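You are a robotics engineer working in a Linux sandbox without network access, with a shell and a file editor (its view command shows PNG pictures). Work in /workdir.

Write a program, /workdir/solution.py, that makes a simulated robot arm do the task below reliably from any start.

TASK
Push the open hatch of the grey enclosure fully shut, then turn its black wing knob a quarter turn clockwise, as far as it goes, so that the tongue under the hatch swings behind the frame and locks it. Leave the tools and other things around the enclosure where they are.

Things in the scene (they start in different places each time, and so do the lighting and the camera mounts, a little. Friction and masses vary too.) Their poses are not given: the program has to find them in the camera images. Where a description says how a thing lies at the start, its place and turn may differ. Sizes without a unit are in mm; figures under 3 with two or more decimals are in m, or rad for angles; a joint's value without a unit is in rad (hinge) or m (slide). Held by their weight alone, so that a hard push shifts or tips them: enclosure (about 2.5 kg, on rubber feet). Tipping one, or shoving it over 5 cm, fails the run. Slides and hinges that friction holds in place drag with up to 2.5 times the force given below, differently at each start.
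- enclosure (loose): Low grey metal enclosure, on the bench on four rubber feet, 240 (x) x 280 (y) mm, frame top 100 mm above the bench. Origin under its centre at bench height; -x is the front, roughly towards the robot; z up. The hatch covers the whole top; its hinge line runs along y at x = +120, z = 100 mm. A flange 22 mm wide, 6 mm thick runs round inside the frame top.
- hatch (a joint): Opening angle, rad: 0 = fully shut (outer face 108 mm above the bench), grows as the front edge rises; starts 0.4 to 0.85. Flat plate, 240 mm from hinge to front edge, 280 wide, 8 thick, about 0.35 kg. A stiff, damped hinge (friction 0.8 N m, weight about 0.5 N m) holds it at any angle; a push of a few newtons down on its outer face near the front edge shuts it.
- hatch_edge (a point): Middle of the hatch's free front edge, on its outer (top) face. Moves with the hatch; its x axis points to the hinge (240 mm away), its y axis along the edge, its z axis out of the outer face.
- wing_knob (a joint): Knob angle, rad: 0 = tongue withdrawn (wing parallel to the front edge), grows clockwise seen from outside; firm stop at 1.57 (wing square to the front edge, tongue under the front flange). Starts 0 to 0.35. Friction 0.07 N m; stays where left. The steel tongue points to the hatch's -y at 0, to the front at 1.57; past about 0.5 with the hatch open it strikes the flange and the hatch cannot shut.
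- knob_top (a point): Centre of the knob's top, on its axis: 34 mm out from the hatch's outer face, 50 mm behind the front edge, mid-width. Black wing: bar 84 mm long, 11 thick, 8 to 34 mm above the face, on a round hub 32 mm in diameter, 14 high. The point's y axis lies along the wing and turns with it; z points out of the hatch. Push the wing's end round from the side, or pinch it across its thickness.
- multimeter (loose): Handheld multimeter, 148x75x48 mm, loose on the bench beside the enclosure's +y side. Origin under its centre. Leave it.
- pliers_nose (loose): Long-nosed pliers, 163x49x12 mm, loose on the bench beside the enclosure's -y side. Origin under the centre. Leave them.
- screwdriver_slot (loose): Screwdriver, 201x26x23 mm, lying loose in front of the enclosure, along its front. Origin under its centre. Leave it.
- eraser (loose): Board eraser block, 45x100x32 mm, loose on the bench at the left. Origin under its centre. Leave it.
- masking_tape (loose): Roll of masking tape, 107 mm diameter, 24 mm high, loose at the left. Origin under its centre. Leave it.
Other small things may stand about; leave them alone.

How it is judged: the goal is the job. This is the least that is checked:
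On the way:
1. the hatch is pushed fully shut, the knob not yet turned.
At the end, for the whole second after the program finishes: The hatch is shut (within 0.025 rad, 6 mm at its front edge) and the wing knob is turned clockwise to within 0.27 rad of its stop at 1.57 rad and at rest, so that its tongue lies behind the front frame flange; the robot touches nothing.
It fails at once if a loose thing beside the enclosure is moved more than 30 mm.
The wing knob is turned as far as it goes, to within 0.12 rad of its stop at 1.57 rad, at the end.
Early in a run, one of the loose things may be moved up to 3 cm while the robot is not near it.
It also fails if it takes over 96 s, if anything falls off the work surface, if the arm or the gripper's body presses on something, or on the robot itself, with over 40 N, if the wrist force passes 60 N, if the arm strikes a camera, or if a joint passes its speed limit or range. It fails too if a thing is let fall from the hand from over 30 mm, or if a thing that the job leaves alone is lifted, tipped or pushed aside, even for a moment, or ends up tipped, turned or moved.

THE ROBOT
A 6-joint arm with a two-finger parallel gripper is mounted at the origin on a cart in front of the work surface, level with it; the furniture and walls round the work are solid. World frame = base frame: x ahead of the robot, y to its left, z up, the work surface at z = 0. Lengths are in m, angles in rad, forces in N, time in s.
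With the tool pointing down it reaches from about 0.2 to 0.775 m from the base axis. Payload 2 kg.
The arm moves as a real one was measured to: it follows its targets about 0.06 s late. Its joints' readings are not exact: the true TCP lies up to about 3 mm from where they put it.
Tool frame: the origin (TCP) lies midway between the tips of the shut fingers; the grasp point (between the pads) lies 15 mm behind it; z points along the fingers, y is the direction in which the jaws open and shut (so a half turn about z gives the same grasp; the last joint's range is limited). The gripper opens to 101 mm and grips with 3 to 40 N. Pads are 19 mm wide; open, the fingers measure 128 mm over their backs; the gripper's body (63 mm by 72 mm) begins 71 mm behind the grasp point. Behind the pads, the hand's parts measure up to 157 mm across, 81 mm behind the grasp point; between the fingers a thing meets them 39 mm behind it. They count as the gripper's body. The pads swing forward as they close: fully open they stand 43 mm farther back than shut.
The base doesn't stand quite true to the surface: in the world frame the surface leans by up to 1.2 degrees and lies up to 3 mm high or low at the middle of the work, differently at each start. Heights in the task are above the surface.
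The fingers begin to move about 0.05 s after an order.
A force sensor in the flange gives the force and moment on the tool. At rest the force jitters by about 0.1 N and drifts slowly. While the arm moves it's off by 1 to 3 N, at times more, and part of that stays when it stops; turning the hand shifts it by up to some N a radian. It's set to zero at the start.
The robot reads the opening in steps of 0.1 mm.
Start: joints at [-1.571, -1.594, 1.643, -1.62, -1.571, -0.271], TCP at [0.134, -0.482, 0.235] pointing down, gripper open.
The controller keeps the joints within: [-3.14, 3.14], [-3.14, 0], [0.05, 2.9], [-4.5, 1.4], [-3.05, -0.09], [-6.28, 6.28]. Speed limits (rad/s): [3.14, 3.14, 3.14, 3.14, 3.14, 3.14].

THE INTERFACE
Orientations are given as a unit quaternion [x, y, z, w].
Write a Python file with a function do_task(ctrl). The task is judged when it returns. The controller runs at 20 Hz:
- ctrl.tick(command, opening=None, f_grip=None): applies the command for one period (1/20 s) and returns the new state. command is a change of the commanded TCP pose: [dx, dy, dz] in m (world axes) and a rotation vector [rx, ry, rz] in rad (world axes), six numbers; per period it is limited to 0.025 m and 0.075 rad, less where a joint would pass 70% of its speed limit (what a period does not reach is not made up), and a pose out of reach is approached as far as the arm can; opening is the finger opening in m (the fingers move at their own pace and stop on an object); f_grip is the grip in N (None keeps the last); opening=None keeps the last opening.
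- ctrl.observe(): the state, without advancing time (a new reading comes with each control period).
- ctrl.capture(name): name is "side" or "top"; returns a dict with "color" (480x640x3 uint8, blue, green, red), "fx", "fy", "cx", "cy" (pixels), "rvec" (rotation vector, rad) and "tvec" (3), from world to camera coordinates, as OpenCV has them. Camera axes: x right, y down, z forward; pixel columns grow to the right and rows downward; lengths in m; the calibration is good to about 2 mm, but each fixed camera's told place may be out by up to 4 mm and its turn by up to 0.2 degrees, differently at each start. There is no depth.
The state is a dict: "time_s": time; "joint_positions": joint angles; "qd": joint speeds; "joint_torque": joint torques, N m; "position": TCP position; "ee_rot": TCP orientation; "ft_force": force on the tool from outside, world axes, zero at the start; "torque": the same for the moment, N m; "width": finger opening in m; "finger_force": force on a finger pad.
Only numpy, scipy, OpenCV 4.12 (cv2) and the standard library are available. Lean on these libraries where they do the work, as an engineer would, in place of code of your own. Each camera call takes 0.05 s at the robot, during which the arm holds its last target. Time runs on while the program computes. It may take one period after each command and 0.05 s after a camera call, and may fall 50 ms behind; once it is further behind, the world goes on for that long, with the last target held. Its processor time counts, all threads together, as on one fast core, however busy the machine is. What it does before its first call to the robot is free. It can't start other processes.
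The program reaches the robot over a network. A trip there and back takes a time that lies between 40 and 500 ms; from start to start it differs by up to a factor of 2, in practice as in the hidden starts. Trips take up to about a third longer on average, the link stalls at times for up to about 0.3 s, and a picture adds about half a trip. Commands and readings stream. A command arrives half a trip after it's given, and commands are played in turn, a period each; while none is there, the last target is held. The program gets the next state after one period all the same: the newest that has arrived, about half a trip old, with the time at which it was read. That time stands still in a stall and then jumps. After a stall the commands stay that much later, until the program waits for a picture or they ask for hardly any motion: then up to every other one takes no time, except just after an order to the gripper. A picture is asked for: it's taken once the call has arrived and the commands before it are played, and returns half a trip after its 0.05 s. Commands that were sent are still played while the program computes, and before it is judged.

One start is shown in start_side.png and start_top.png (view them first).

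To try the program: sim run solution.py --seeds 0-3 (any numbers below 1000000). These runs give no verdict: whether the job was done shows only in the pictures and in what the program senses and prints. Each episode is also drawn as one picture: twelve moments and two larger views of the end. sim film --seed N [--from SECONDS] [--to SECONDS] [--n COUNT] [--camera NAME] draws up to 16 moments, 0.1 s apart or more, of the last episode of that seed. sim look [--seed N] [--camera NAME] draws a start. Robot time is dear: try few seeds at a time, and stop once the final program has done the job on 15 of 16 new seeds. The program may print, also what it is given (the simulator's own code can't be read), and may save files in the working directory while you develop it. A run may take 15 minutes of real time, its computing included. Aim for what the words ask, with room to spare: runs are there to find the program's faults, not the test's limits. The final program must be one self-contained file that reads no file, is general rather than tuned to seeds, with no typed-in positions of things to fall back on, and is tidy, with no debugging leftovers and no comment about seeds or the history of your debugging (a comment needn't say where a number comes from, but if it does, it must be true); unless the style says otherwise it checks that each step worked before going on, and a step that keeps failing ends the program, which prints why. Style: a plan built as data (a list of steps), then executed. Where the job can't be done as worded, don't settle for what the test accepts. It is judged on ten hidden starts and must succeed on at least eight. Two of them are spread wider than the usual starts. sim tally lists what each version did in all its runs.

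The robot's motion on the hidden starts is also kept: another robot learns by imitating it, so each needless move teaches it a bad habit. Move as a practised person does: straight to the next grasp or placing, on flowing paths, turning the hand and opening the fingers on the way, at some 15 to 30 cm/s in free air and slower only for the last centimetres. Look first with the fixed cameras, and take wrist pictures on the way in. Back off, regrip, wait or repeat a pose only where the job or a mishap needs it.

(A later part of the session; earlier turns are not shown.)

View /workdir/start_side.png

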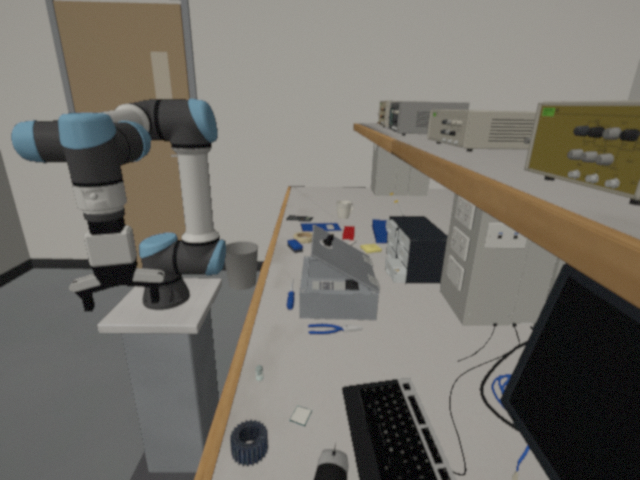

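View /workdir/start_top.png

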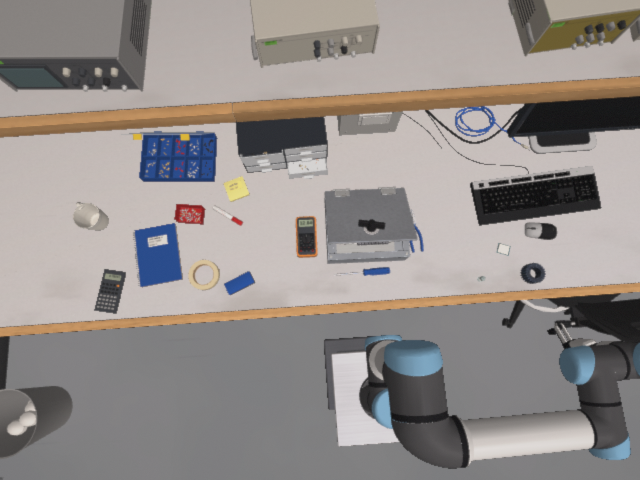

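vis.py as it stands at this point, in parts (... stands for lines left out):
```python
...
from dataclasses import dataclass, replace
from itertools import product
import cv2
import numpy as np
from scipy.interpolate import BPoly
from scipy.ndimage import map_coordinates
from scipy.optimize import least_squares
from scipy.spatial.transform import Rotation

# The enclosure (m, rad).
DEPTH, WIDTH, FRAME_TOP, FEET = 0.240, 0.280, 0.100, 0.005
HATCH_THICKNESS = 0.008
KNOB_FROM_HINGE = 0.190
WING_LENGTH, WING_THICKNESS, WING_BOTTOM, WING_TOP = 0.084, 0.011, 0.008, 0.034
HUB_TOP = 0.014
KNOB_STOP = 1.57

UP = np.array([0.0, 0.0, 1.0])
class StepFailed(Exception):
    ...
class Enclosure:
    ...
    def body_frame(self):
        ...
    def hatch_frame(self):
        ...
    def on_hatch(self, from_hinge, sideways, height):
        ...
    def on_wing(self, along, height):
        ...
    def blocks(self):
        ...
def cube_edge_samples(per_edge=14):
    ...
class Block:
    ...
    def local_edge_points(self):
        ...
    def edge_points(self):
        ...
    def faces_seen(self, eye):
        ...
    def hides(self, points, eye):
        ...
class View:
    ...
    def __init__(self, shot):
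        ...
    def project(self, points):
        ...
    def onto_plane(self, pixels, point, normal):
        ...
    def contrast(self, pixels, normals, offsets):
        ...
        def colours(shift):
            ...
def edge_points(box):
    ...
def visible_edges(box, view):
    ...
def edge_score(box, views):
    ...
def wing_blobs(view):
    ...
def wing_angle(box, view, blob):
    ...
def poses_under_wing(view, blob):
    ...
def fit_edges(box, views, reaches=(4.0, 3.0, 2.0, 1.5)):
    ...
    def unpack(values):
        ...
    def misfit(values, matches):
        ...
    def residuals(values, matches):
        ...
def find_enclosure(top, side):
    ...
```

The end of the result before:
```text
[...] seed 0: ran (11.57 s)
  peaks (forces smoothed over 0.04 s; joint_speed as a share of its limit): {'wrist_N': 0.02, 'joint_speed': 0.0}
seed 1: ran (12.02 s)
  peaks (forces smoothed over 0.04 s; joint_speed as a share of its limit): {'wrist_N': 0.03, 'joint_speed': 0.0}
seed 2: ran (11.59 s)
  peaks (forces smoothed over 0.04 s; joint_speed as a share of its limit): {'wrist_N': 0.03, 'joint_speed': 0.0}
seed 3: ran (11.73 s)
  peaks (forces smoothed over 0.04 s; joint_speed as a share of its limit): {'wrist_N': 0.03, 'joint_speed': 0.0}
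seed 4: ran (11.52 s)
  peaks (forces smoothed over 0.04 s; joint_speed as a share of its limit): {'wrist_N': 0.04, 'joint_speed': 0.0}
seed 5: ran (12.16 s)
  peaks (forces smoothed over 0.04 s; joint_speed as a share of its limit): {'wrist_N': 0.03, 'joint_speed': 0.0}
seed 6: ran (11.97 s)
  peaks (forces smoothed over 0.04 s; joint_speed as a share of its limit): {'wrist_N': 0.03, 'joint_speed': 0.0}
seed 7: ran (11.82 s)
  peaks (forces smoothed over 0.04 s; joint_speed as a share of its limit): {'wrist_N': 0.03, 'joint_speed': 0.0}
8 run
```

```bash
cd /workdir; sed -i 's/0.100, 0.005$/0.100, 0.012/' vis.py
cat > exp_tail.py <<'E'

class Arm:
    def __init__(s,ctrl):
        s.c=ctrl;s.s=ctrl.observe();s.p=np.array(s.s['position']);x=Rotation.from_quat(s.s['ee_rot']).as_matrix()[:,0];s.h=np.arctan2(x[1],x[0]);s.log=0;s.n=0
    def step(s,p,h,**k):
        s.s=s.c.tick(np.r_[p-s.p,0,0,h-s.h],**k);s.p=np.array(p);s.h=h;s.n+=1
        if s.log and s.n%s.log==0:
            t=s.s;x=Rotation.from_quat(s.s['ee_rot']).as_matrix()[:,0]
            print('%.2f'%t['time_s'],(s.p*1e3).round(1),(t['position']*1e3).round(1),'h %.2f %.2f'%(s.h,np.arctan2(x[1],x[0])),t['ft_force'].round(1),'%.2f w%.1f %.1f'%(t['torque'][2],t['width']*1e3,t['finger_force']))
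    def go(s,f,T,h=None,**k):
        h0=s.h;h=h0 if h is None else h
        for u in np.linspace(0,1,int(T*20)+1)[1:]:
            u=u*u*(3-2*u);s.step(f(u),h0+(h-h0)*u,**k);k={}
    def bez(s,P,*a,**k): s.go(BPoly(np.array([s.p,*P])[:,None],[0,1]),*a,**k)
def do_task(ctrl):
    np.set_printoptions(suppress=True)
    a=Arm(ctrl);b,m=find_enclosure(View(ctrl.capture('top')),View(ctrl.capture('side')));print(b)
    P=lambda ang:replace(b,hatch=ang).on_hatch(.205,-.08,0)
    h=b.yaw-b.knob-np.pi/2;H=P(b.hatch+.2)
    a.bez([a.p+[.1,.1,.1],H+UP*.08,H],3.5,h,opening=0,f_grip=20)
    a.log=2;print('push',P(0))
    a.go(lambda u:P((b.hatch+.2)*(1-u)+.04*u),2.5)
    print('creep')
    while a.s['ft_force'][2]<20 and a.p[2]>P(0)[2]-.012: a.step(a.p-UP*.00015,a.h)
    a.bez([a.p],.5)
    z=a.s['position'][2]
    b=replace(b,hatch=0,z=b.z+z-P(0)[2])
    G=b.on_wing(0,.018);a.log=4
    a.bez([a.p+UP*.06,G+UP*.05,G],2,opening=.04)
    print('close');a.log=2
    a.bez([a.p],1.5,opening=0,f_grip=20)
    print('turn');a.log=3
    a.bez([a.p],3,b.yaw-1.57-np.pi/2-.12)
    a.bez([a.p],.6)
    print('open')
    a.bez([a.p],1,opening=.04);a.log=0
    a.bez([a.p+UP*.08],1)
E
cat vis.py exp_tail.py > exp.py; sim run exp.py --seeds 0,3
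```

```text
seed 0: ran (21.96 s, 0.74 s of it while the program computed)
  peaks (forces smoothed over 0.04 s; joint_speed as a share of its limit): {'wrist_N': 38.58, 'joint_speed': 0.35}
  printed:
    Enclosure(x=np.float64(0.5875959486277206), y=np.float64(0.08292711265706812), z=np.float64(-0.0010237007552904584), yaw=np.float64(0.07349572021226618), lean_x=np.float64(0.00680692673355321), lean_y=np.float64(-0.0011962578705549687), hatch=np.float64(0.7962461239484935), knob=np.float64(0.22596051290092056))
    push [ 0.50857064 -0.00383094  0.10629378]
    5.33 [607.6   2.3 274.4] [607.8   1.8 280.4] h -1.72 -1.71 [ 3.4 -1.1 -0.7] -0.00 w-0.0 0.0
    5.42 [605.4   2.2 273. ] [608.2   2.2 278. ] h -1.72 -1.72 [ 3.3 -1.4 -0.4] -0.01 w-0.0 0.0
    5.52 [601.8   1.9 270.8] [608.4   2.4 276. ] h -1.72 -1.72 [ 3.5 -2.   0.1] 0.00 w-0.0 0.0
    5.62 [597.1   1.6 267.6] [608.4   2.4 274.9] h -1.72 -1.72 [ 3.4 -1.2 -0.1] -0.00 w-0.0 0.0
    5.72 [591.5   1.2 263.6] [608.    2.3 274.6] h -1.72 -1.72 [ 4.1 -1.7 -0.1] -0.00 w-0.0 0.0
    5.83 [585.1   0.8 258.7] [605.9   2.2 273.3] h -1.72 -1.72 [ 4.1 -1.2 -0.2] 0.01 w-0.0 0.0
    5.92 [578.2   0.3 252.9] [603.3   2.  271.7] h -1.72 -1.72 [ 4.3 -2.2  0.2] 0.01 w-0.0 0.0
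    6.03 [570.9  -0.2 246.2] [598.1   1.7 268.3] h -1.72 -1.72 [ 4.2 -1.2  0. ] 0.00 w-0.0 0.0
    6.13 [563.5  -0.7 238.6] [592.7   1.3 264.5] h -1.72 -1.72 [ 3.5 -1.9 -0.1] -0.00 w-0.0 0.0
    6.23 [556.2  -1.2 230.3] [586.4   0.9 259.7] h -1.72 -1.72 [ 3.4 -1.9  0.1] 0.01 w-0.0 0.0
    6.32 [549.1  -1.6 221.3] [581.    0.5 255.2] h -1.72 -1.72 [ 5.6 -1.3  3.9] 0.02 w-0.0 2.2
    6.42 [542.4  -2.  211.8] [573.7   0.  248.6] h -1.72 -1.72 [ 8.5 -0.5  1.2] 0.03 w-0.0 2.3
    6.53 [536.2  -2.4 201.8] [565.8  -0.5 240.6] h -1.72 -1.72 [ 9.5 -1.3  1. ] 0.03 w-0.0 2.3
    6.63 [530.6  -2.8 191.5] [558.5  -1.  232.5] h -1.72 -1.72 [10.  -0.4  1.3] 0.03 w-0.0 2.3
    6.73 [525.7  -3.1 181.2] [551.3  -1.5 223.6] h -1.72 -1.72 [ 9.8 -1.2  1.7] 0.03 w-0.0 2.3
    6.83 [521.6  -3.3 170.9] [545.1  -1.9 215. ] h -1.72 -1.72 [10.6 -0.7  1.9] 0.03 w-0.0 2.3
    6.91 [518.1  -3.5 160.9] [539.8  -2.2 206.8] h -1.72 -1.72 [ 9.1 -0.1  2.6] 0.02 w-0.0 2.3
    7.02 [515.3  -3.6 151.4] [533.5  -2.6 195.9] h -1.72 -1.72 [ 9.5 -0.7  2.4] 0.02 w-0.0 2.2
    7.12 [513.2  -3.7 142.6] [527.9  -2.9 184.7] h -1.72 -1.72 [ 8.7 -0.2  3.6] 0.02 w-0.0 2.2
    7.22 [511.6  -3.8 134.7] [523.8  -3.2 175.2] h -1.72 -1.72 [8.6 0.1 2.8] 0.02 w-0.0 2.1
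    7.33 [510.5  -3.8 127.9] [519.5  -3.4 163.5] h -1.72 -1.72 [ 8.5 -0.7  2.7] 0.01 w-0.0 2.0
    7.43 [509.8  -3.8 122.2] [516.6  -3.6 153.9] h -1.72 -1.72 [ 8.2 -0.6  3. ] -0.01 w-0.0 2.0
    7.53 [509.4  -3.9 118. ] [514.5  -3.7 145.6] h -1.72 -1.72 [ 8.3 -0.1  3.1] 0.01 w-0.0 1.9
    7.62 [509.1  -3.9 115.4] [512.7  -3.7 137.4] h -1.72 -1.72 [ 7.4 -0.2  2.4] -0.00 w-0.0 1.8
    7.73 [509.   -3.9 114.5] [511.3  -3.8 129.7] h -1.72 -1.72 [6.9 0.1 2.8] 0.00 w-0.0 1.7
    creep
    7.82 [509.   -3.9 114.2] [510.6  -3.8 124.6] h -1.72 -1.72 [ 7.2 -0.8  2.9] -0.01 w-0.0 1.6
    7.93 [509.   -3.9 113.9] [510.   -3.8 119.2] h -1.72 -1.72 [ 6.8 -0.1  2.5] -0.00 w-0.0 1.5
    8.02 [509.   -3.9 113.6] [509.7  -3.8 116.7] h -1.72 -1.72 [ 6.4 -1.1  2.8] -0.01 w-0.0 1.4
    8.13 [509.   -3.9 113.3] [509.4  -3.8 114.9] h -1.72 -1.72 [ 6.3 -0.9  2.1] -0.01 w-0.0 1.2
    8.23 [509.   -3.9 113. ] [509.5  -3.8 114.6] h -1.72 -1.72 [ 5.9 -0.9  2.7] -0.01 w-0.0 1.2
    8.33 [509.   -3.9 112.7] [509.4  -3.9 114.3] h -1.72 -1.72 [ 5.7 -1.4  2.9] -0.02 w-0.0 1.2
    8.43 [509.   -3.9 112.4] [509.4  -3.8 114. ] h -1.72 -1.72 [ 5.4 -1.1  2.7] -0.01 w-0.0 1.2
    8.51 [509.   -3.9 112.1] [509.4  -3.8 113.7] h -1.72 -1.72 [ 5.6 -0.7  2.6] -0.00 w-0.0 1.2
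    8.63 [509.   -3.9 111.8] [509.4  -3.8 113.3] h -1.72 -1.72 [ 5.4 -1.2  2.3] -0.01 w-0.0 1.2
    8.72 [509.   -3.9 111.5] [509.4  -3.8 113.1] h -1.72 -1.72 [ 5.3 -1.1  2.7] -0.01 w-0.0 1.2
    8.83 [509.   -3.9 111.2] [509.4  -3.8 112.7] h -1.72 -1.72 [ 5.2 -0.9  2.5] -0.01 w-0.0 1.2
    8.93 [509.   -3.9 110.9] [509.4  -3.8 112.4] h -1.72 -1.72 [ 4.8 -0.9  2.5] -0.01 w-0.0 1.2
    9.02 [509.   -3.9 110.6] [509.4  -3.8 112.2] h -1.72 -1.72 [ 4.8 -1.1  2.6] -0.01 w-0.0 1.2
    9.12 [509.   -3.9 110.3] [509.4  -3.8 111.8] h -1.72 -1.72 [ 4.7 -1.1  2.7] -0.02 w-0.0 1.2
    9.23 [509.   -3.9 110. ] [509.4  -3.8 111.5] h -1.72 -1.72 [ 4.6 -1.2  2.6] -0.02 w-0.0 1.2
    9.32 [509.   -3.9 109.7] [509.4  -3.8 111.2] h -1.72 -1.72 [ 4.8 -0.9  2.9] -0.01 w-0.0 1.2
    9.43 [509.   -3.9 109.4] [509.3  -3.8 110.9] h -1.72 -1.72 [ 4.6 -1.   2.7] -0.01 w-0.0 1.2
    9.52 [509.   -3.9 109.1] [509.3  -3.8 110.7] h -1.72 -1.72 [ 4.8 -1.2  2.3] -0.00 w-0.0 1.2
    9.63 [509.   -3.9 108.8] [509.3  -3.8 110.3] h -1.72 -1.72 [ 4.7 -1.1  2.5] -0.01 w-0.0 1.2
    9.73 [509.   -3.9 108.5] [509.3  -3.8 110. ] h -1.72 -1.72 [ 4.6 -1.4  2.4] -0.01 w-0.0 1.2
    9.83 [509.   -3.9 108.2] [509.3  -3.8 109.7] h -1.72 -1.72 [ 4.6 -1.5  2.8] -0.00 w-0.0 1.2
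    9.93 [509.   -3.9 107.9] [509.3  -3.8 109.4] h -1.72 -1.72 [ 4.2 -1.4  2.9] -0.01 w-0.0 1.2
    10.03 [509.   -3.9 107.6] [509.3  -3.8 109.1] h -1.72 -1.72 [ 4.2 -1.2  2.6] -0.01 w-0.0 1.2
    10.12 [509.   -3.9 107.3] [509.3  -3.8 108.8] h -1.72 -1.72 [ 4.6 -1.1  2.9] -0.01 w-0.0 1.2
    10.23 [509.   -3.9 107. ] [509.3  -3.8 108.5] h -1.72 -1.72 [ 4.3 -1.1  2.8] -0.00 w-0.0 1.2
    10.33 [509.   -3.9 106.7] [509.3  -3.8 108.3] h -1.72 -1.72 [ 2.8 -0.9  7.4] -0.00 w0.0 3.6
    10.43 [509.   -3.9 106.4] [509.4  -3.9 108.2] h -1.72 -1.72 [ 1.3 -0.7 11.1] 0.01 w0.0 5.4
    10.53 [509.   -3.9 106.1] [509.4  -3.9 108.2] h -1.72 -1.72 [-0.7 -0.3 14.9] 0.02 w0.0 7.3
    10.62 [509.   -3.9 105.8] [509.4  -3.9 108.1] h -1.72 -1.72 [-2.3 -0.1 19.1] 0.01 w0.0 9.3
    10.72 [509.   -3.9 105.6] [509.5  -3.9 108. ] h -1.72 -1.72 [-3.9 -0.  22.8] 0.02 w0.1 11.2
    10.83 [509.   -3.9 105.6] [509.5  -3.9 107.9] h -1.72 -1.72 [-5.9  0.4 27.3] 0.03 w0.1 13.4
    10.93 [509.   -3.9 105.6] [509.6  -4.  107.8] h -1.72 -1.72 [-7.2  0.7 30.8] 0.03 w0.1 15.3
    11.02 [509.   -3.9 105.6] [509.6  -4.  107.7] h -1.72 -1.72 [-8.7  0.9 34.1] 0.03 w0.1 17.0
    11.13 [509.   -3.9 105.6] [509.7  -4.  107.7] h -1.72 -1.72 [-9.9  0.8 36.3] 0.04 w0.1 18.1
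    11.31 [509.   -3.8 108.5] [509.7  -4.  107.7] h -1.72 -1.72 [-9.8  1.1 35.7] 0.02 w0.1 17.9
    11.53 [509.2  -2.3 119.3] [509.7  -4.  107.7] h -1.72 -1.72 [-9.7  1.  35.8] 0.02 w0.1 17.9
    11.73 [509.8   3.4 133.8] [509.2  -3.8 108.3] h -1.72 -1.72 [ 4.2 -1.9 -0.6] 0.01 w15.7 0.0
    11.92 [511.1  15.3 147.4] [509.1  -2.8 116.8] h -1.72 -1.72 [ 4.5 -1.4  0.1] 0.01 w38.8 0.0
    12.12 [512.9  32.  156.1] [509.7   2.  131. ] h -1.72 -1.72 [ 4.1 -1.8 -0.3] 0.00 w39.9 0.0
    12.32 [514.8  49.8 157.7] [510.8  12.7 145.1] h -1.72 -1.72 [ 3.9 -1.2 -0.4] -0.00 w39.9 0.0
    12.53 [516.3  64.5 152.4] [512.7  29.4 155.2] h -1.72 -1.72 [ 3.2 -1.1 -0.2] -0.00 w39.9 0.0
    12.72 [517.2  73.2 142.6] [514.5  46.6 158. ] h -1.72 -1.72 [ 3.4 -1.8 -0.3] 0.00 w39.9 0.0
    12.93 [517.6  76.5 132.4] [516.2  63.2 153.3] h -1.72 -1.72 [ 3.7 -1.6  0.2] 0.01 w39.9 0.0
    13.13 [517.6  76.9 126.5] [517.2  72.6 143.7] h -1.72 -1.72 [ 3.5 -1.6  0.4] 0.00 w39.9 0.0
    close
    13.22 [517.6  76.9 126.2] [517.4  74.9 138.8] h -1.72 -1.72 [ 3.6 -1.9 -0. ] -0.00 w39.9 0.0
    13.31 [517.6  76.9 126.2] [517.5  76.1 134.5] h -1.72 -1.72 [ 3.4 -1.6 -0.2] 0.01 w39.9 0.0
    13.43 [517.6  76.9 126.2] [517.6  76.8 129.3] h -1.72 -1.72 [ 3.  -0.9  0.2] 0.01 w39.9 0.0
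    13.52 [517.6  76.9 126.2] [517.6  76.9 127.1] h -1.72 -1.72 [ 3.3 -0.8  0.2] -0.00 w39.9 0.0
    13.62 [517.6  76.9 126.2] [517.6  76.9 126.2] h -1.72 -1.72 [ 3.8 -1.7 -0.2] 0.00 w38.0 0.0
    13.72 [517.6  76.9 126.2] [517.6  76.9 126.2] h -1.72 -1.72 [ 3.6 -1.8 -0.1] 0.00 w25.4 0.0
    13.83 [517.6  76.9 126.2] [517.7  76.9 126.3] h -1.72 -1.72 [ 9.4 -2.9  2. ] 0.05 w11.7 3.2
    13.93 [517.6  76.9 126.2] [518.1  76.9 126.6] h -1.72 -1.72 [ 7.  -1.3  2. ] 0.14 w10.2 18.9
    14.03 [517.6  76.9 126.2] [518.1  76.9 126.6] h -1.72 -1.72 [ 6.8 -1.4  1.9] 0.15 w10.2 18.9
    14.13 [517.6  76.9 126.2] [518.1  76.9 126.6] h -1.72 -1.72 [ 7.  -1.5  1.8] 0.16 w10.2 18.9
    14.23 [517.6  76.9 126.2] [518.1  76.9 126.6] h -1.72 -1.72 [ 6.9 -1.6  2. ] 0.16 w10.2 18.9
    14.33 [517.6  76.9 126.2] [518.1  76.9 126.6] h -1.72 -1.72 [ 6.9 -1.5  1.8] 0.15 w10.2 18.9
    14.43 [517.6  76.9 126.2] [518.1  76.9 126.6] h -1.72 -1.72 [ 6.9 -1.8  1.6] 0.15 w10.2 18.9
    14.52 [517.6  76.9 126.2] [518.1  76.9 126.6] h -1.72 -1.72 [ 6.7 -1.5  1.8] 0.15 w10.2 18.9
    14.63 [517.6  76.9 126.2] [518.1  76.8 126.6] h -1.72 -1.72 [ 6.8 -1.7  1.8] 0.16 w10.2 18.9
    turn
    14.78 [517.6  76.9 126.2] [518.1  76.9 126.6] h -1.73 -1.72 [ 6.8 -1.5  1.8] 0.15 w10.2 18.9
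    14.93 [517.6  76.9 126.2] [518.1  76.8 126.6] h -1.75 -1.72 [ 6.9 -1.5  1.8] 0.16 w10.2 18.9
    15.08 [517.6  76.9 126.2] [518.1  76.8 126.6] h -1.79 -1.72 [ 6.7 -1.3  1.9] 0.16 w10.2 18.9
    15.22 [517.6  76.9 126.2] [518.1  76.8 126.6] h -1.85 -1.73 [ 7.2 -1.7  1.8] 0.16 w10.2 18.9
    15.36 [517.6  76.9 126.2] [518.2  76.8 126.6] h -1.93 -1.75 [ 8.1 -2.4  0.3] 0.16 w10.2 18.9
    15.52 [517.6  76.9 126.2] [518.3  76.8 126.6] h -2.01 -1.80 [ 8.9 -2.9 -0. ] 0.17 w10.2 18.9
    15.68 [517.6  76.9 126.2] [518.4  76.8 126.6] h -2.10 -1.87 [12.5 -2.8 -1.2] 0.18 w10.2 18.9
    15.81 [517.6  76.9 126.2] [518.5  76.7 126.6] h -2.20 -1.93 [13.4 -4.  -2.1] 0.18 w10.2 18.9
    15.97 [517.6  76.9 126.2] [518.6  76.7 126.6] h -2.31 -2.02 [14.4 -4.1 -2.5] 0.19 w10.2 19.0
    16.13 [517.6  76.9 126.2] [518.6  76.7 126.6] h -2.42 -2.12 [14.8 -5.9 -2.4] 0.19 w10.2 19.0
    16.27 [517.6  76.9 126.2] [518.6  76.6 126.6] h -2.53 -2.21 [15.4 -7.4 -1.9] 0.21 w10.2 19.0
    16.40 [517.6  76.9 126.2] [518.5  76.6 126.6] h -2.64 -2.31 [14.7 -8.8 -2. ] 0.20 w10.2 19.1
    16.57 [517.6  76.9 126.2] [518.5  76.5 126.6] h -2.74 -2.43 [ 15.3 -10.4  -1.9] 0.20 w10.2 19.1
    16.71 [517.6  76.9 126.2] [518.5  76.4 126.6] h -2.84 -2.53 [ 15.3 -10.9  -1.8] 0.22 w10.2 19.1
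    16.88 [517.6  76.9 126.2] [518.5  76.3 126.6] h -2.93 -2.65 [ 15.9 -14.1  -1. ] 0.24 w10.2 19.1
    17.03 [517.6  76.9 126.2] [518.4  76.2 126.6] h -3.01 -2.76 [ 14.5 -15.    0. ] 0.24 w10.2 19.1
    17.18 [517.6  76.9 126.2] [518.4  76.2 126.6] h -3.08 -2.85 [ 13.8 -16.4  -1.3] 0.25 w10.2 19.2
    17.33 [517.6  76.9 126.2] [518.4  76.1 126.6] h -3.13 -2.94 [ 13.5 -18.4  -1. ] 0.26 w10.2 19.2
    17.45 [517.6  76.9 126.2] [518.3  76.  126.6] h -3.17 -3.00 [ 12.1 -19.9  -0.9] 0.25 w10.2 19.2
    17.63 [517.6  76.9 126.2] [518.3  76.  126.6] h -3.19 -3.09 [ 11.9 -20.   -0.8] 0.26 w10.2 19.2
    17.75 [517.6  76.9 126.2] [518.3  76.  126.6] h -3.19 -3.13 [ 10.8 -20.1   0.8] 0.49 w10.2 23.8
    17.92 [517.6  76.9 126.2] [518.2  76.1 126.6] h -3.19 3.11 [ 10.5 -19.7   1.8] 0.82 w10.2 32.2
    18.08 [517.6  76.9 126.2] [518.2  76.2 126.6] h -3.19 3.10 [ 10.4 -19.4   2.2] 0.94 w10.3 34.4
    18.23 [517.6  76.9 126.2] [518.2  76.2 126.6] h -3.19 3.10 [ 10.3 -19.7   2.3] 0.93 w10.3 34.4
    open
    18.37 [517.6  76.9 126.2] [518.2  76.2 126.6] h -3.19 3.10 [ 10.2 -19.7   2.3] 0.93 w10.3 34.4
    18.52 [517.6  76.9 126.2] [518.2  76.2 126.6] h -3.19 3.10 [ 10.2 -19.7   2.4] 0.94 w10.3 34.4
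    18.68 [517.6  76.9 126.2] [518.2  76.2 126.6] h -3.19 3.10 [ 10.3 -19.6   2.3] 0.93 w10.3 34.4
    18.82 [517.6  76.9 126.2] [517.6  76.9 126.2] h -3.19 3.10 [  6.9 -13.9  -0. ] 0.11 w22.7 0.0
    18.98 [517.6  76.9 126.2] [517.6  76.9 126.2] h -3.19 3.10 [  7.2 -14.4  -0.1] 0.10 w39.9 0.0
    19.12 [517.6  76.9 126.2] [517.6  76.9 126.2] h -3.19 3.10 [  7.3 -14.4   0. ] 0.12 w39.9 0.0
    19.27 [517.6  76.9 126.2] [517.6  76.9 126.2] h -3.19 3.10 [  7.1 -14.4  -0. ] 0.11 w39.9 0.0
seed 3: ran (23.36 s, 0.42 s of it while the program computed)
  peaks (forces smoothed over 0.04 s; joint_speed as a share of its limit): {'wrist_N': 45.35, 'joint_speed': 0.24}
  printed:
    Enclosure(x=np.float64(0.5251299844742763), y=np.float64(-0.13152164867175184), z=np.float64(-0.002384628443336729), yaw=np.float64(0.01455568691605192), lean_x=np.float64(-0.0011291465390858666), lean_y=np.float64(-0.01362831274225623), hatch=np.float64(0.5191191840743287), knob=np.float64(0.22636913665270386))
    push [ 0.43983937 -0.21262967  0.10455461]
    5.06 [ 493.6 -211.7  237.9] [ 493.4 -212.1  245.1] h -1.78 -1.77 [ 1.  -1.2 -0.4] 0.01 w-0.0 0.0
    5.14 [ 492.3 -211.7  236.5] [ 493.8 -211.8  242.4] h -1.78 -1.77 [ 0.5 -1.  -0.4] 0.01 w-0.0 0.0
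    5.26 [ 490.3 -211.7  234.2] [ 494.  -211.7  239.7] h -1.78 -1.78 [ 0.5 -1.1 -0.7] 0.00 w-0.0 0.0
    5.36 [ 487.7 -211.8  231.2] [ 494.  -211.6  238.5] h -1.78 -1.78 [ 0.5 -1.1 -0.5] 0.01 w-0.0 0.0
    5.42 [ 484.6 -211.8  227.4] [ 494.  -211.7  238.3] h -1.78 -1.78 [ 0.4 -1.  -0.4] 0.00 w-0.0 0.0
    5.56 [ 481.1 -211.9  222.8] [ 493.1 -211.7  237.3] h -1.78 -1.78 [ 1.1 -1.  -0.4] 0.02 w-0.0 0.0
    5.67 [ 477.3 -211.9  217.6] [ 491.3 -211.7  235.3] h -1.78 -1.78 [ 0.5 -1.   0.1] 0.01 w-0.0 0.0
    5.77 [ 473.4 -212.   211.8] [ 489.  -211.8  232.6] h -1.78 -1.78 [ 0.6 -1.1  0.1] 0.01 w-0.0 0.0
    5.84 [ 469.4 -212.1  205.5] [ 486.9 -211.8  230.1] h -1.78 -1.78 [-0.  -1.5 -0.5] 0.01 w-0.0 0.0
    5.95 [ 465.4 -212.1  198.7] [ 483.3 -211.9  225.7] h -1.78 -1.78 [ 1.1 -1.2 -0.5] 0.01 w-0.0 0.0
    6.04 [ 461.6 -212.2  191.5] [ 480.  -211.9  221.4] h -1.78 -1.78 [ 0.2 -1.2  0.1] 0.01 w-0.0 0.0
    6.16 [ 458.  -212.3  184. ] [ 475.5 -212.   215. ] h -1.78 -1.78 [ 0.7 -1.7  0. ] 0.01 w-0.0 0.0
    6.24 [ 454.8 -212.3  176.3] [ 472.2 -212.   210. ] h -1.78 -1.78 [-0.  -0.9  0.5] 0.01 w-0.0 0.0
    6.34 [ 451.8 -212.4  168.6] [ 468.5 -212.1  203.8] h -1.78 -1.78 [ 1.5 -0.1  2.8] -0.00 w-0.0 1.9
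    6.46 [ 449.2 -212.4  160.8] [ 464.  -212.1  195.7] h -1.78 -1.78 [2.5 0.2 3.5] -0.00 w-0.0 1.9
    6.55 [ 447.  -212.5  153.3] [ 460.6 -212.2  189. ] h -1.78 -1.78 [1.7 0.7 2.9] -0.00 w-0.0 1.9
    6.65 [ 445.2 -212.5  146. ] [ 457.1 -212.2  181.4] h -1.78 -1.78 [2.3 1.5 3.1] -0.01 w-0.0 1.9
    6.76 [ 443.7 -212.5  139.2] [ 453.7 -212.2  173. ] h -1.78 -1.78 [3.  1.7 3. ] -0.00 w-0.0 1.8
    6.84 [ 442.5 -212.6  132.8] [ 451.4 -212.2  166.5] h -1.78 -1.78 [1.9 1.9 2. ] -0.02 w-0.0 1.8
    6.95 [ 441.7 -212.6  127.2] [ 448.7 -212.2  158.2] h -1.78 -1.78 [2.2 2.  2.4] -0.02 w-0.0 1.8
    7.06 [ 441.1 -212.6  122.3] [ 446.5 -212.2  150.1] h -1.78 -1.78 [2.8 2.1 3. ] -0.02 w-0.0 1.7
    7.16 [ 440.6 -212.6  118.3] [ 444.8 -212.2  143. ] h -1.78 -1.78 [2.3 2.4 2.7] -0.03 w-0.0 1.7
    7.22 [ 440.4 -212.6  115.3] [ 443.8 -212.2  138.5] h -1.78 -1.78 [2.9 2.5 2.3] -0.02 w-0.0 1.6
    7.32 [ 440.3 -212.6  113.4] [ 442.8 -212.2  132.7] h -1.78 -1.78 [1.3 2.2 2.3] -0.04 w-0.0 1.6
    7.46 [ 440.2 -212.6  112.8] [ 441.6 -212.3  125. ] h -1.78 -1.78 [1.3 1.9 2.2] -0.02 w-0.0 1.5
    creep
    7.56 [ 440.2 -212.6  112.5] [ 441.1 -212.3  120.5] h -1.78 -1.78 [1.9 1.2 2.1] -0.00 w-0.0 1.4
    7.66 [ 440.2 -212.6  112.2] [ 440.8 -212.4  117.8] h -1.78 -1.78 [1.3 1.5 2.6] -0.02 w-0.0 1.3
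    7.76 [ 440.2 -212.6  111.9] [ 440.6 -212.4  115.1] h -1.78 -1.78 [1.1 1.5 1.8] -0.02 w-0.0 1.2
    7.86 [ 440.2 -212.6  111.6] [ 440.4 -212.4  113.4] h -1.78 -1.78 [1.2 0.9 1.7] -0.03 w-0.0 1.1
    7.94 [ 440.2 -212.6  111.3] [ 440.4 -212.4  112.9] h -1.78 -1.78 [1.3 0.9 1.8] -0.02 w-0.0 1.1
    8.06 [ 440.2 -212.6  111. ] [ 440.4 -212.4  112.5] h -1.78 -1.78 [1.2 1.  1.9] -0.01 w-0.0 1.1
    8.12 [ 440.2 -212.6  110.7] [ 440.4 -212.4  112.3] h -1.78 -1.78 [1.  0.8 1.8] -0.02 w-0.0 1.1
    8.26 [ 440.2 -212.6  110.4] [ 440.4 -212.4  111.9] h -1.78 -1.78 [0.5 1.1 1.7] -0.01 w0.0 1.1
    8.35 [ 440.2 -212.6  110.1] [ 440.4 -212.4  111.6] h -1.78 -1.78 [1.  0.9 1.6] -0.01 w0.0 1.1
    8.47 [ 440.2 -212.6  109.8] [ 440.3 -212.4  111.3] h -1.78 -1.78 [0.6 0.9 1.6] -0.01 w0.0 1.1
    8.57 [ 440.2 -212.6  109.5] [ 440.3 -212.4  111. ] h -1.78 -1.78 [0.6 1.2 1.2] -0.01 w0.0 1.1
    8.66 [ 440.2 -212.6  109.2] [ 440.3 -212.4  110.7] h -1.78 -1.78 [0.6 1.4 1.4] -0.01 w0.0 1.1
    8.76 [ 440.2 -212.6  108.9] [ 440.3 -212.4  110.4] h -1.78 -1.78 [0.3 1.7 1.5] -0.02 w0.0 1.1
    8.86 [ 440.2 -212.6  108.6] [ 440.3 -212.4  110.1] h -1.78 -1.78 [0.4 1.4 1.4] -0.01 w0.0 1.1
    8.96 [ 440.2 -212.6  108.3] [ 440.3 -212.4  109.8] h -1.78 -1.78 [0.3 1.5 1.6] -0.02 w0.0 1.1
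    9.05 [ 440.2 -212.6  108. ] [ 440.3 -212.4  109.5] h -1.78 -1.78 [0.1 1.8 1.3] -0.02 w0.0 1.1
    9.15 [ 440.2 -212.6  107.7] [ 440.3 -212.4  109.2] h -1.78 -1.78 [0.  1.3 1.8] -0.01 w0.0 1.1
    9.26 [ 440.2 -212.6  107.4] [ 440.3 -212.4  108.9] h -1.78 -1.78 [-0.3  1.4  2. ] -0.02 w0.0 1.1
    9.34 [ 440.2 -212.6  107.1] [ 440.3 -212.4  108.6] h -1.78 -1.78 [-0.6  1.1  1.6] -0.02 w0.0 1.1
    9.46 [ 440.2 -212.6  106.8] [ 440.3 -212.4  108.3] h -1.78 -1.78 [-0.6  1.2  1.7] -0.01 w0.0 1.1
    9.56 [ 440.2 -212.6  106.5] [ 440.2 -212.4  108. ] h -1.78 -1.78 [-0.2  0.9  2.1] -0.02 w0.0 1.1
    9.66 [ 440.2 -212.6  106.2] [ 440.2 -212.4  107.6] h -1.78 -1.78 [-0.3  1.3  1.9] -0.01 w0.0 1.1
    9.76 [ 440.2 -212.6  105.9] [ 440.2 -212.4  107.3] h -1.78 -1.78 [-0.3  1.2  2.2] -0.01 w0.0 1.1
    9.86 [ 440.2 -212.6  105.6] [ 440.2 -212.4  107. ] h -1.78 -1.78 [-0.7  0.9  1.8] -0.01 w0.0 1.1
    9.95 [ 440.2 -212.6  105.3] [ 440.2 -212.4  106.8] h -1.78 -1.78 [-0.4  1.   2.3] -0.00 w0.0 1.1
    10.06 [ 440.2 -212.6  105. ] [ 440.2 -212.4  106.4] h -1.78 -1.78 [-0.6  1.4  2.1] -0.00 w0.0 1.1
    10.16 [ 440.2 -212.6  104.7] [ 440.2 -212.4  106.1] h -1.78 -1.78 [-0.4  1.2  2.1] 0.01 w0.0 1.1
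    10.26 [ 440.2 -212.6  104.4] [ 440.2 -212.4  105.8] h -1.78 -1.78 [-0.6  0.3  2. ] 0.02 w0.0 1.1
    10.34 [ 440.2 -212.6  104.1] [ 440.2 -212.4  105.6] h -1.78 -1.78 [-1.   0.7  1.8] 0.01 w0.0 1.1
    10.46 [ 440.2 -212.6  103.8] [ 440.2 -212.4  105.2] h -1.78 -1.78 [-1.5  0.7  1.9] 0.01 w0.0 1.1
    10.56 [ 440.2 -212.6  103.5] [ 440.2 -212.4  105. ] h -1.78 -1.78 [-1.   1.1  1.9] 0.03 w0.0 1.2
    10.66 [ 440.2 -212.6  103.2] [ 440.2 -212.4  104.7] h -1.78 -1.78 [-0.9  0.9  1.9] 0.01 w0.0 1.2
    10.76 [ 440.2 -212.6  102.9] [ 440.2 -212.4  104.4] h -1.78 -1.78 [-0.8  0.8  1.6] 0.03 w0.0 1.2
    10.85 [ 440.2 -212.6  102.6] [ 440.2 -212.5  104.1] h -1.78 -1.78 [-0.6  0.8  1.9] 0.02 w-0.0 1.2
    10.95 [ 440.2 -212.6  102.3] [ 440.2 -212.5  103.8] h -1.78 -1.78 [-0.9  1.1  1.9] 0.02 w-0.0 1.2
    11.05 [ 440.2 -212.6  102. ] [ 440.2 -212.5  103.5] h -1.78 -1.78 [-0.7  0.8  2.2] 0.03 w-0.0 1.2
    11.16 [ 440.2 -212.6  101.7] [ 440.2 -212.5  103.2] h -1.78 -1.78 [-0.6  0.8  1.9] 0.03 w-0.0 1.2
    11.25 [ 440.2 -212.6  101.4] [ 440.2 -212.5  102.9] h -1.78 -1.78 [-0.9  0.9  2. ] 0.03 w-0.0 1.2
    11.36 [ 440.2 -212.6  101.1] [ 440.2 -212.5  102.6] h -1.78 -1.78 [-0.9  0.8  1.8] 0.03 w-0.0 1.2
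    11.43 [ 440.2 -212.6  100.8] [ 440.2 -212.5  102.4] h -1.78 -1.78 [-1.   0.8  1.7] 0.02 w-0.0 1.2
    11.57 [ 440.2 -212.6  100.5] [ 440.2 -212.5  101.9] h -1.78 -1.78 [-1.3  1.   1.7] 0.02 w-0.0 1.2
    11.64 [ 440.2 -212.6  100.2] [ 440.2 -212.5  101.8] h -1.78 -1.78 [-1.8  1.7  4.8] 0.03 w-0.0 2.7
    11.76 [ 440.2 -212.6   99.9] [ 440.3 -212.5  101.7] h -1.78 -1.78 [-3.5  2.7  9.2] 0.03 w-0.0 5.0
    11.87 [ 440.2 -212.6   99.6] [ 440.3 -212.6  101.6] h -1.78 -1.78 [-4.9  3.6 13.4] 0.04 w0.0 7.2
    11.97 [ 440.2 -212.6   99.3] [ 440.4 -212.6  101.5] h -1.78 -1.78 [-6.4  4.8 17.7] 0.05 w0.0 9.2
    12.06 [ 440.2 -212.6   99. ] [ 440.4 -212.6  101.4] h -1.78 -1.78 [-7.8  5.8 21.6] 0.04 w0.0 11.1
    12.14 [ 440.2 -212.6   99. ] [ 440.4 -212.6  101.3] h -1.78 -1.78 [-8.9  6.8 24.8] 0.07 w0.1 12.9
    12.23 [ 440.2 -212.6   99. ] [ 440.5 -212.7  101.2] h -1.78 -1.78 [-10.4   7.5  28.9] 0.06 w0.1 14.8
    12.35 [ 440.2 -212.6   99. ] [ 440.5 -212.7  101.1] h -1.78 -1.78 [-12.    9.   33.7] 0.07 w0.1 17.3
    12.45 [ 440.2 -212.6   99. ] [ 440.5 -212.7  101. ] h -1.78 -1.78 [-13.6   9.8  38.1] 0.08 w0.1 19.4
    12.55 [ 440.2 -212.6   99. ] [ 440.6 -212.8  100.9] h -1.78 -1.78 [-14.9  10.8  40.9] 0.07 w0.1 20.9
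    12.65 [ 440.2 -212.6  100.2] [ 440.6 -212.8  101. ] h -1.78 -1.78 [-14.7  10.8  40.2] 0.07 w0.1 20.6
    12.83 [ 440.4 -211.8  109.3] [ 440.6 -212.8  101. ] h -1.78 -1.78 [-14.6  10.7  40.3] 0.07 w0.1 20.6
    13.06 [ 441.1 -207.4  123.4] [ 440.3 -212.8  101.1] h -1.78 -1.78 [-14.4   4.7  22.8] 0.02 w5.4 11.8
    13.25 [ 442.8 -197.1  137.6] [ 440.2 -212.1  106.3] h -1.78 -1.78 [-0.1 -1.5 -1.2] 0.00 w30.5 0.0
    13.45 [ 445.3 -181.4  147.6] [ 440.8 -209.   119.4] h -1.78 -1.78 [ 0.2 -1.4 -0.8] 0.00 w39.9 0.0
    13.64 [ 448.3 -163.6  151. ] [ 442.2 -200.9  133.4] h -1.78 -1.78 [ 0.9 -1.5 -0.4] 0.01 w39.9 0.0
    13.86 [ 450.9 -147.9  147.2] [ 444.8 -185.3  145.8] h -1.78 -1.78 [ 0.1 -1.8 -1. ] 0.00 w39.9 0.0
    14.06 [ 452.6 -137.7  138.1] [ 447.7 -167.7  150.9] h -1.78 -1.78 [-1.1 -1.1 -0.1] 0.01 w39.9 0.0
    14.24 [ 453.3 -133.3  127.5] [ 450.2 -152.3  149.1] h -1.78 -1.78 [-0.1 -1.4 -1.1] 0.01 w39.9 0.0
    14.46 [ 453.4 -132.4  120.1] [ 452.3 -139.5  140.5] h -1.78 -1.78 [ 0.3 -0.4 -0.3] 0.01 w39.9 0.0
    close
    14.65 [ 453.4 -132.4  119. ] [ 453.1 -134.1  130.7] h -1.78 -1.78 [ 0.2 -1.5 -0.4] 0.00 w39.9 0.0
    14.77 [ 453.4 -132.4  119. ] [ 453.3 -132.8  125. ] h -1.78 -1.78 [-0.  -1.2 -0.9] 0.01 w39.9 0.0
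    14.82 [ 453.4 -132.4  119. ] [ 453.4 -132.5  122.7] h -1.78 -1.78 [ 0.5 -1.3 -0.3] 0.02 w39.9 0.0
    14.95 [ 453.4 -132.4  119. ] [ 453.4 -132.4  119.5] h -1.78 -1.78 [ 0.3 -0.8 -0.8] -0.00 w39.9 0.0
    15.06 [ 453.4 -132.4  119. ] [ 453.4 -132.4  119. ] h -1.78 -1.78 [-0.1 -1.3 -0.6] 0.00 w35.0 0.0
    15.16 [ 453.4 -132.4  119. ] [ 453.4 -132.4  119. ] h -1.78 -1.78 [ 0.1 -1.4 -0.6] 0.01 w22.3 0.0
    15.26 [ 453.4 -132.4  119. ] [ 452.2 -132.3  119. ] h -1.78 -1.78 [-21.4   3.5  19.9] -0.06 w10.4 13.2
    15.35 [ 453.4 -132.4  119. ] [ 452.7 -132.5  119.2] h -1.78 -1.78 [-11.    1.   10.4] -0.07 w10.3 17.3
    15.45 [ 453.4 -132.4  119. ] [ 452.7 -132.5  119.2] h -1.78 -1.78 [-11.1   1.1  10.5] -0.07 w10.3 17.3
    15.54 [ 453.4 -132.4  119. ] [ 452.7 -132.5  119.2] h -1.78 -1.78 [-10.9   1.   10.5] -0.06 w10.3 17.3
    15.67 [ 453.4 -132.4  119. ] [ 452.7 -132.5  119.2] h -1.78 -1.78 [-10.8   1.   10.6] -0.06 w10.3 17.3
    15.76 [ 453.4 -132.4  119. ] [ 452.7 -132.5  119.2] h -1.78 -1.78 [-10.8   1.   10.5] -0.06 w10.3 17.3
    15.85 [ 453.4 -132.4  119. ] [ 452.7 -132.5  119.2] h -1.78 -1.78 [-11.    1.1  10.6] -0.07 w10.3 17.3
    15.95 [ 453.4 -132.4  119. ] [ 452.7 -132.5  119.2] h -1.78 -1.78 [-11.    1.1  10.5] -0.06 w10.3 17.3
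    16.06 [ 453.4 -132.4  119. ] [ 452.7 -132.5  119.2] h -1.78 -1.78 [-10.9   0.9  10.5] -0.06 w10.3 17.3
    turn
    16.16 [ 453.4 -132.4  119. ] [ 452.7 -132.5  119.2] h -1.79 -1.78 [-10.9   1.2  10.3] -0.07 w10.3 17.3
    16.31 [ 453.4 -132.4  119. ] [ 452.7 -132.5  119.2] h -1.81 -1.78 [-10.9   1.1  10.5] -0.06 w10.3 17.3
    16.46 [ 453.4 -132.4  119. ] [ 452.7 -132.5  119.2] h -1.85 -1.78 [-10.9   1.1  10.5] -0.06 w10.3 17.3
    16.61 [ 453.4 -132.4  119. ] [ 452.7 -132.5  119.2] h -1.91 -1.79 [-11.    1.4  10.4] 0.06 w10.3 17.1
    16.76 [ 453.4 -132.4  119. ] [ 452.7 -132.4  119.2] h -1.98 -1.81 [-11.7   0.9  10.8] 0.19 w10.3 17.5
    16.89 [ 453.4 -132.4  119. ] [ 452.7 -132.4  119.2] h -2.07 -1.85 [-12.4   1.6  11.2] 0.20 w10.3 17.6
    17.07 [ 453.4 -132.4  119. ] [ 452.6 -132.4  119.2] h -2.16 -1.91 [-13.1   1.7  12.6] 0.21 w10.3 17.7
    17.21 [ 453.4 -132.4  119. ] [ 452.5 -132.4  119.2] h -2.26 -1.98 [-14.1   1.7  13.6] 0.22 w10.3 17.9
    17.36 [ 453.4 -132.4  119. ] [ 452.3 -132.3  119.2] h -2.37 -2.07 [-16.4   1.8  15.1] 0.23 w10.3 18.0
    17.49 [ 453.4 -132.4  119. ] [ 452.4 -132.3  119.2] h -2.48 -2.15 [-13.3   1.8  11.7] 0.21 w10.3 17.6
    17.65 [ 453.4 -132.4  119. ] [ 452.4 -132.2  119.2] h -2.59 -2.25 [-15.2   2.2  14.6] 0.23 w10.3 17.9
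    17.80 [ 453.4 -132.4  119. ] [ 452.3 -132.1  119.2] h -2.70 -2.36 [-15.    3.   15.8] 0.23 w10.3 17.9
    17.96 [ 453.4 -132.4  119. ] [ 452.5 -132.1  119.2] h -2.80 -2.47 [-14.5   2.7  14.7] 0.23 w10.3 17.7
    18.11 [ 453.4 -132.4  119. ] [ 452.5 -132.   119.2] h -2.90 -2.58 [-14.1   2.5  14.3] 0.24 w10.3 17.7
    18.24 [ 453.4 -132.4  119. ] [ 452.6 -131.9  119.2] h -2.99 -2.68 [-13.1   3.9  14.7] 0.23 w10.3 17.8
    18.41 [ 453.4 -132.4  119. ] [ 452.6 -131.8  119.2] h -3.07 -2.80 [-14.1   4.3  14.7] 0.24 w10.3 17.9
    18.56 [ 453.4 -132.4  119. ] [ 452.6 -131.6  119.2] h -3.14 -2.90 [-14.6   6.2  15.9] 0.23 w10.3 18.0
    18.70 [ 453.4 -132.4  119. ] [ 452.6 -131.5  119.2] h -3.19 -2.98 [-15.8   7.6  15.9] 0.24 w10.3 18.1
    18.86 [ 453.4 -132.4  119. ] [ 452.8 -131.6  119.2] h -3.23 -3.07 [-12.6   6.5  13.9] 0.22 w10.3 17.8
    18.99 [ 453.4 -132.4  119. ] [ 452.8 -131.5  119.2] h -3.25 -3.13 [-12.8   6.8  14.2] 0.24 w10.3 17.9
    19.16 [ 453.4 -132.4  119. ] [ 452.8 -131.5  119.2] h -3.25 3.09 [-12.7   6.2  13.8] 0.65 w10.3 25.2
    19.30 [ 453.4 -132.4  119. ] [ 452.9 -131.5  119.2] h -3.25 3.06 [-11.9   6.3  14.2] 0.82 w10.3 33.0
    19.45 [ 453.4 -132.4  119. ] [ 452.9 -131.5  119.2] h -3.25 3.04 [-12.    5.8  13.5] 0.93 w10.5 34.1
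    19.61 [ 453.4 -132.4  119. ] [ 452.9 -131.5  119.2] h -3.25 3.04 [-12.    5.7  13.3] 0.94 w10.5 34.2
    open
    19.76 [ 453.4 -132.4  119. ] [ 452.9 -131.5  119.2] h -3.25 3.04 [-11.8   5.7  13.1] 0.95 w10.5 34.2
    19.90 [ 453.4 -132.4  119. ] [ 452.9 -131.5  119.2] h -3.25 3.04 [-12.    5.8  13.4] 0.93 w10.5 34.2
    20.05 [ 453.4 -132.4  119. ] [ 452.9 -131.5  119.2] h -3.25 3.04 [-11.8   5.7  13.3] 0.94 w10.5 34.2
    20.19 [ 453.4 -132.4  119. ] [ 453.4 -132.2  119.1] h -3.25 3.04 [-0.7 -4.   0.1] 0.03 w19.8 0.0
    20.36 [ 453.4 -132.4  119. ] [ 453.4 -132.4  119. ] h -3.25 3.04 [-1.1 -3.7 -0.3] 0.03 w39.7 0.0
    20.51 [ 453.4 -132.4  119. ] [ 453.4 -132.4  119. ] h -3.25 3.04 [-1.3 -3.7 -0.1] 0.03 w39.9 0.0
    20.66 [ 453.4 -132.4  119. ] [ 453.4 -132.4  119. ] h -3.25 3.04 [-1.3 -3.7 -0.5] 0.03 w39.9 0.0
seed 0 drawn, picture: /workdir/pics/film_26_0.png
seed 3 drawn, picture: /workdir/pics/film_26_3.png
2 run
```

View /workdir/pics/film_26_0.png

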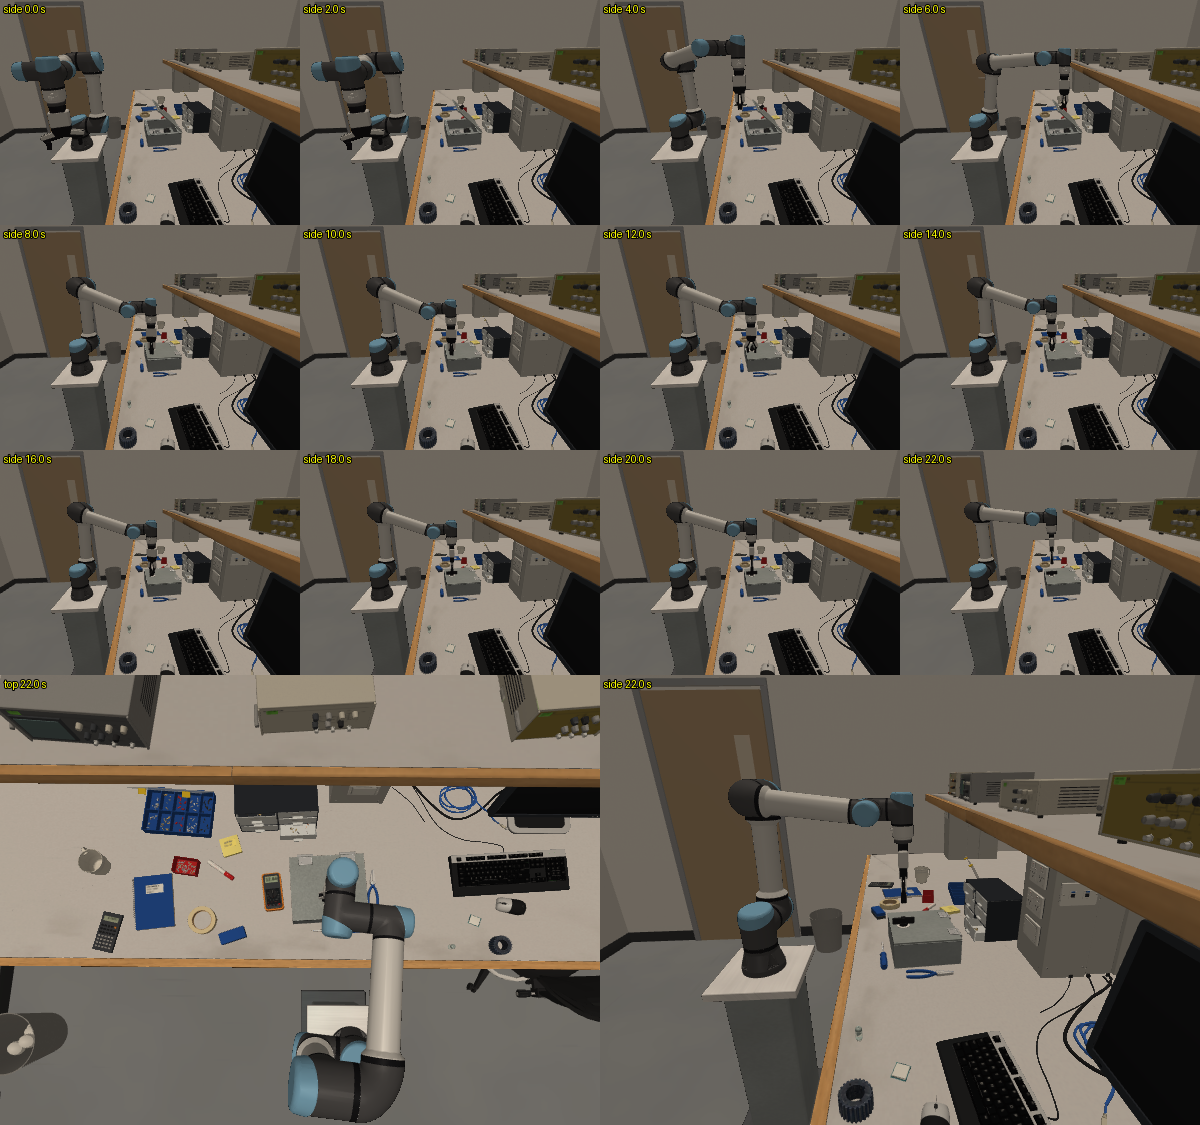

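```bash
cd /workdir; python3 - <<'E'
import pickle
from vis import *
d=pickle.load(open('data/s0.pkl','rb'));T,S=View(d['top']),View(d['side'])
def wood(im):
    h=cv2.cvtColor(im,cv2.COLOR_BGR2HSV);return (h[...,0]>8)&(h[...,0]<22)&(h[...,1]>100)
mt,ms=wood(d['top']['color']),wood(d['side']['color'])
pt=np.array([[u,np.flatnonzero(mt[:160,u]).max()] for u in(200,400,450)])
for nm,f in(('up',np.min),('low',np.max)):
  ps=np.array([[u,f(np.flatnonzero(ms[:260,u]))] for u in(430,470,500)]);print(nm,pt.tolist(),ps.tolist())
  for z in(.42,.46,.5,.54):print(z,T.onto_plane(pt,UP*z,UP)[:,0].round(3),S.onto_plane(ps,UP*z,UP)[:,0].round(3))
E
```

```text
up [[200, 109], [400, 111], [450, 111]] [[430, 153], [470, 167], [500, 177]]
0.42 [0.836 0.83  0.83 ] [1.065 1.058 1.059]
0.46 [0.815 0.809 0.809] [0.947 0.942 0.942]
0.5 [0.794 0.789 0.789] [0.829 0.825 0.825]
0.54 [0.774 0.768 0.768] [0.711 0.708 0.709]
low [[200, 109], [400, 111], [450, 111]] [[430, 173], [470, 194], [500, 211]]
0.42 [0.836 0.83  0.83 ] [0.878 0.871 0.862]
0.46 [0.815 0.809 0.809] [0.797 0.791 0.784]
0.5 [0.794 0.789 0.789] [0.715 0.71  0.705]
0.54 [0.774 0.768 0.768] [0.633 0.63  0.626]
```

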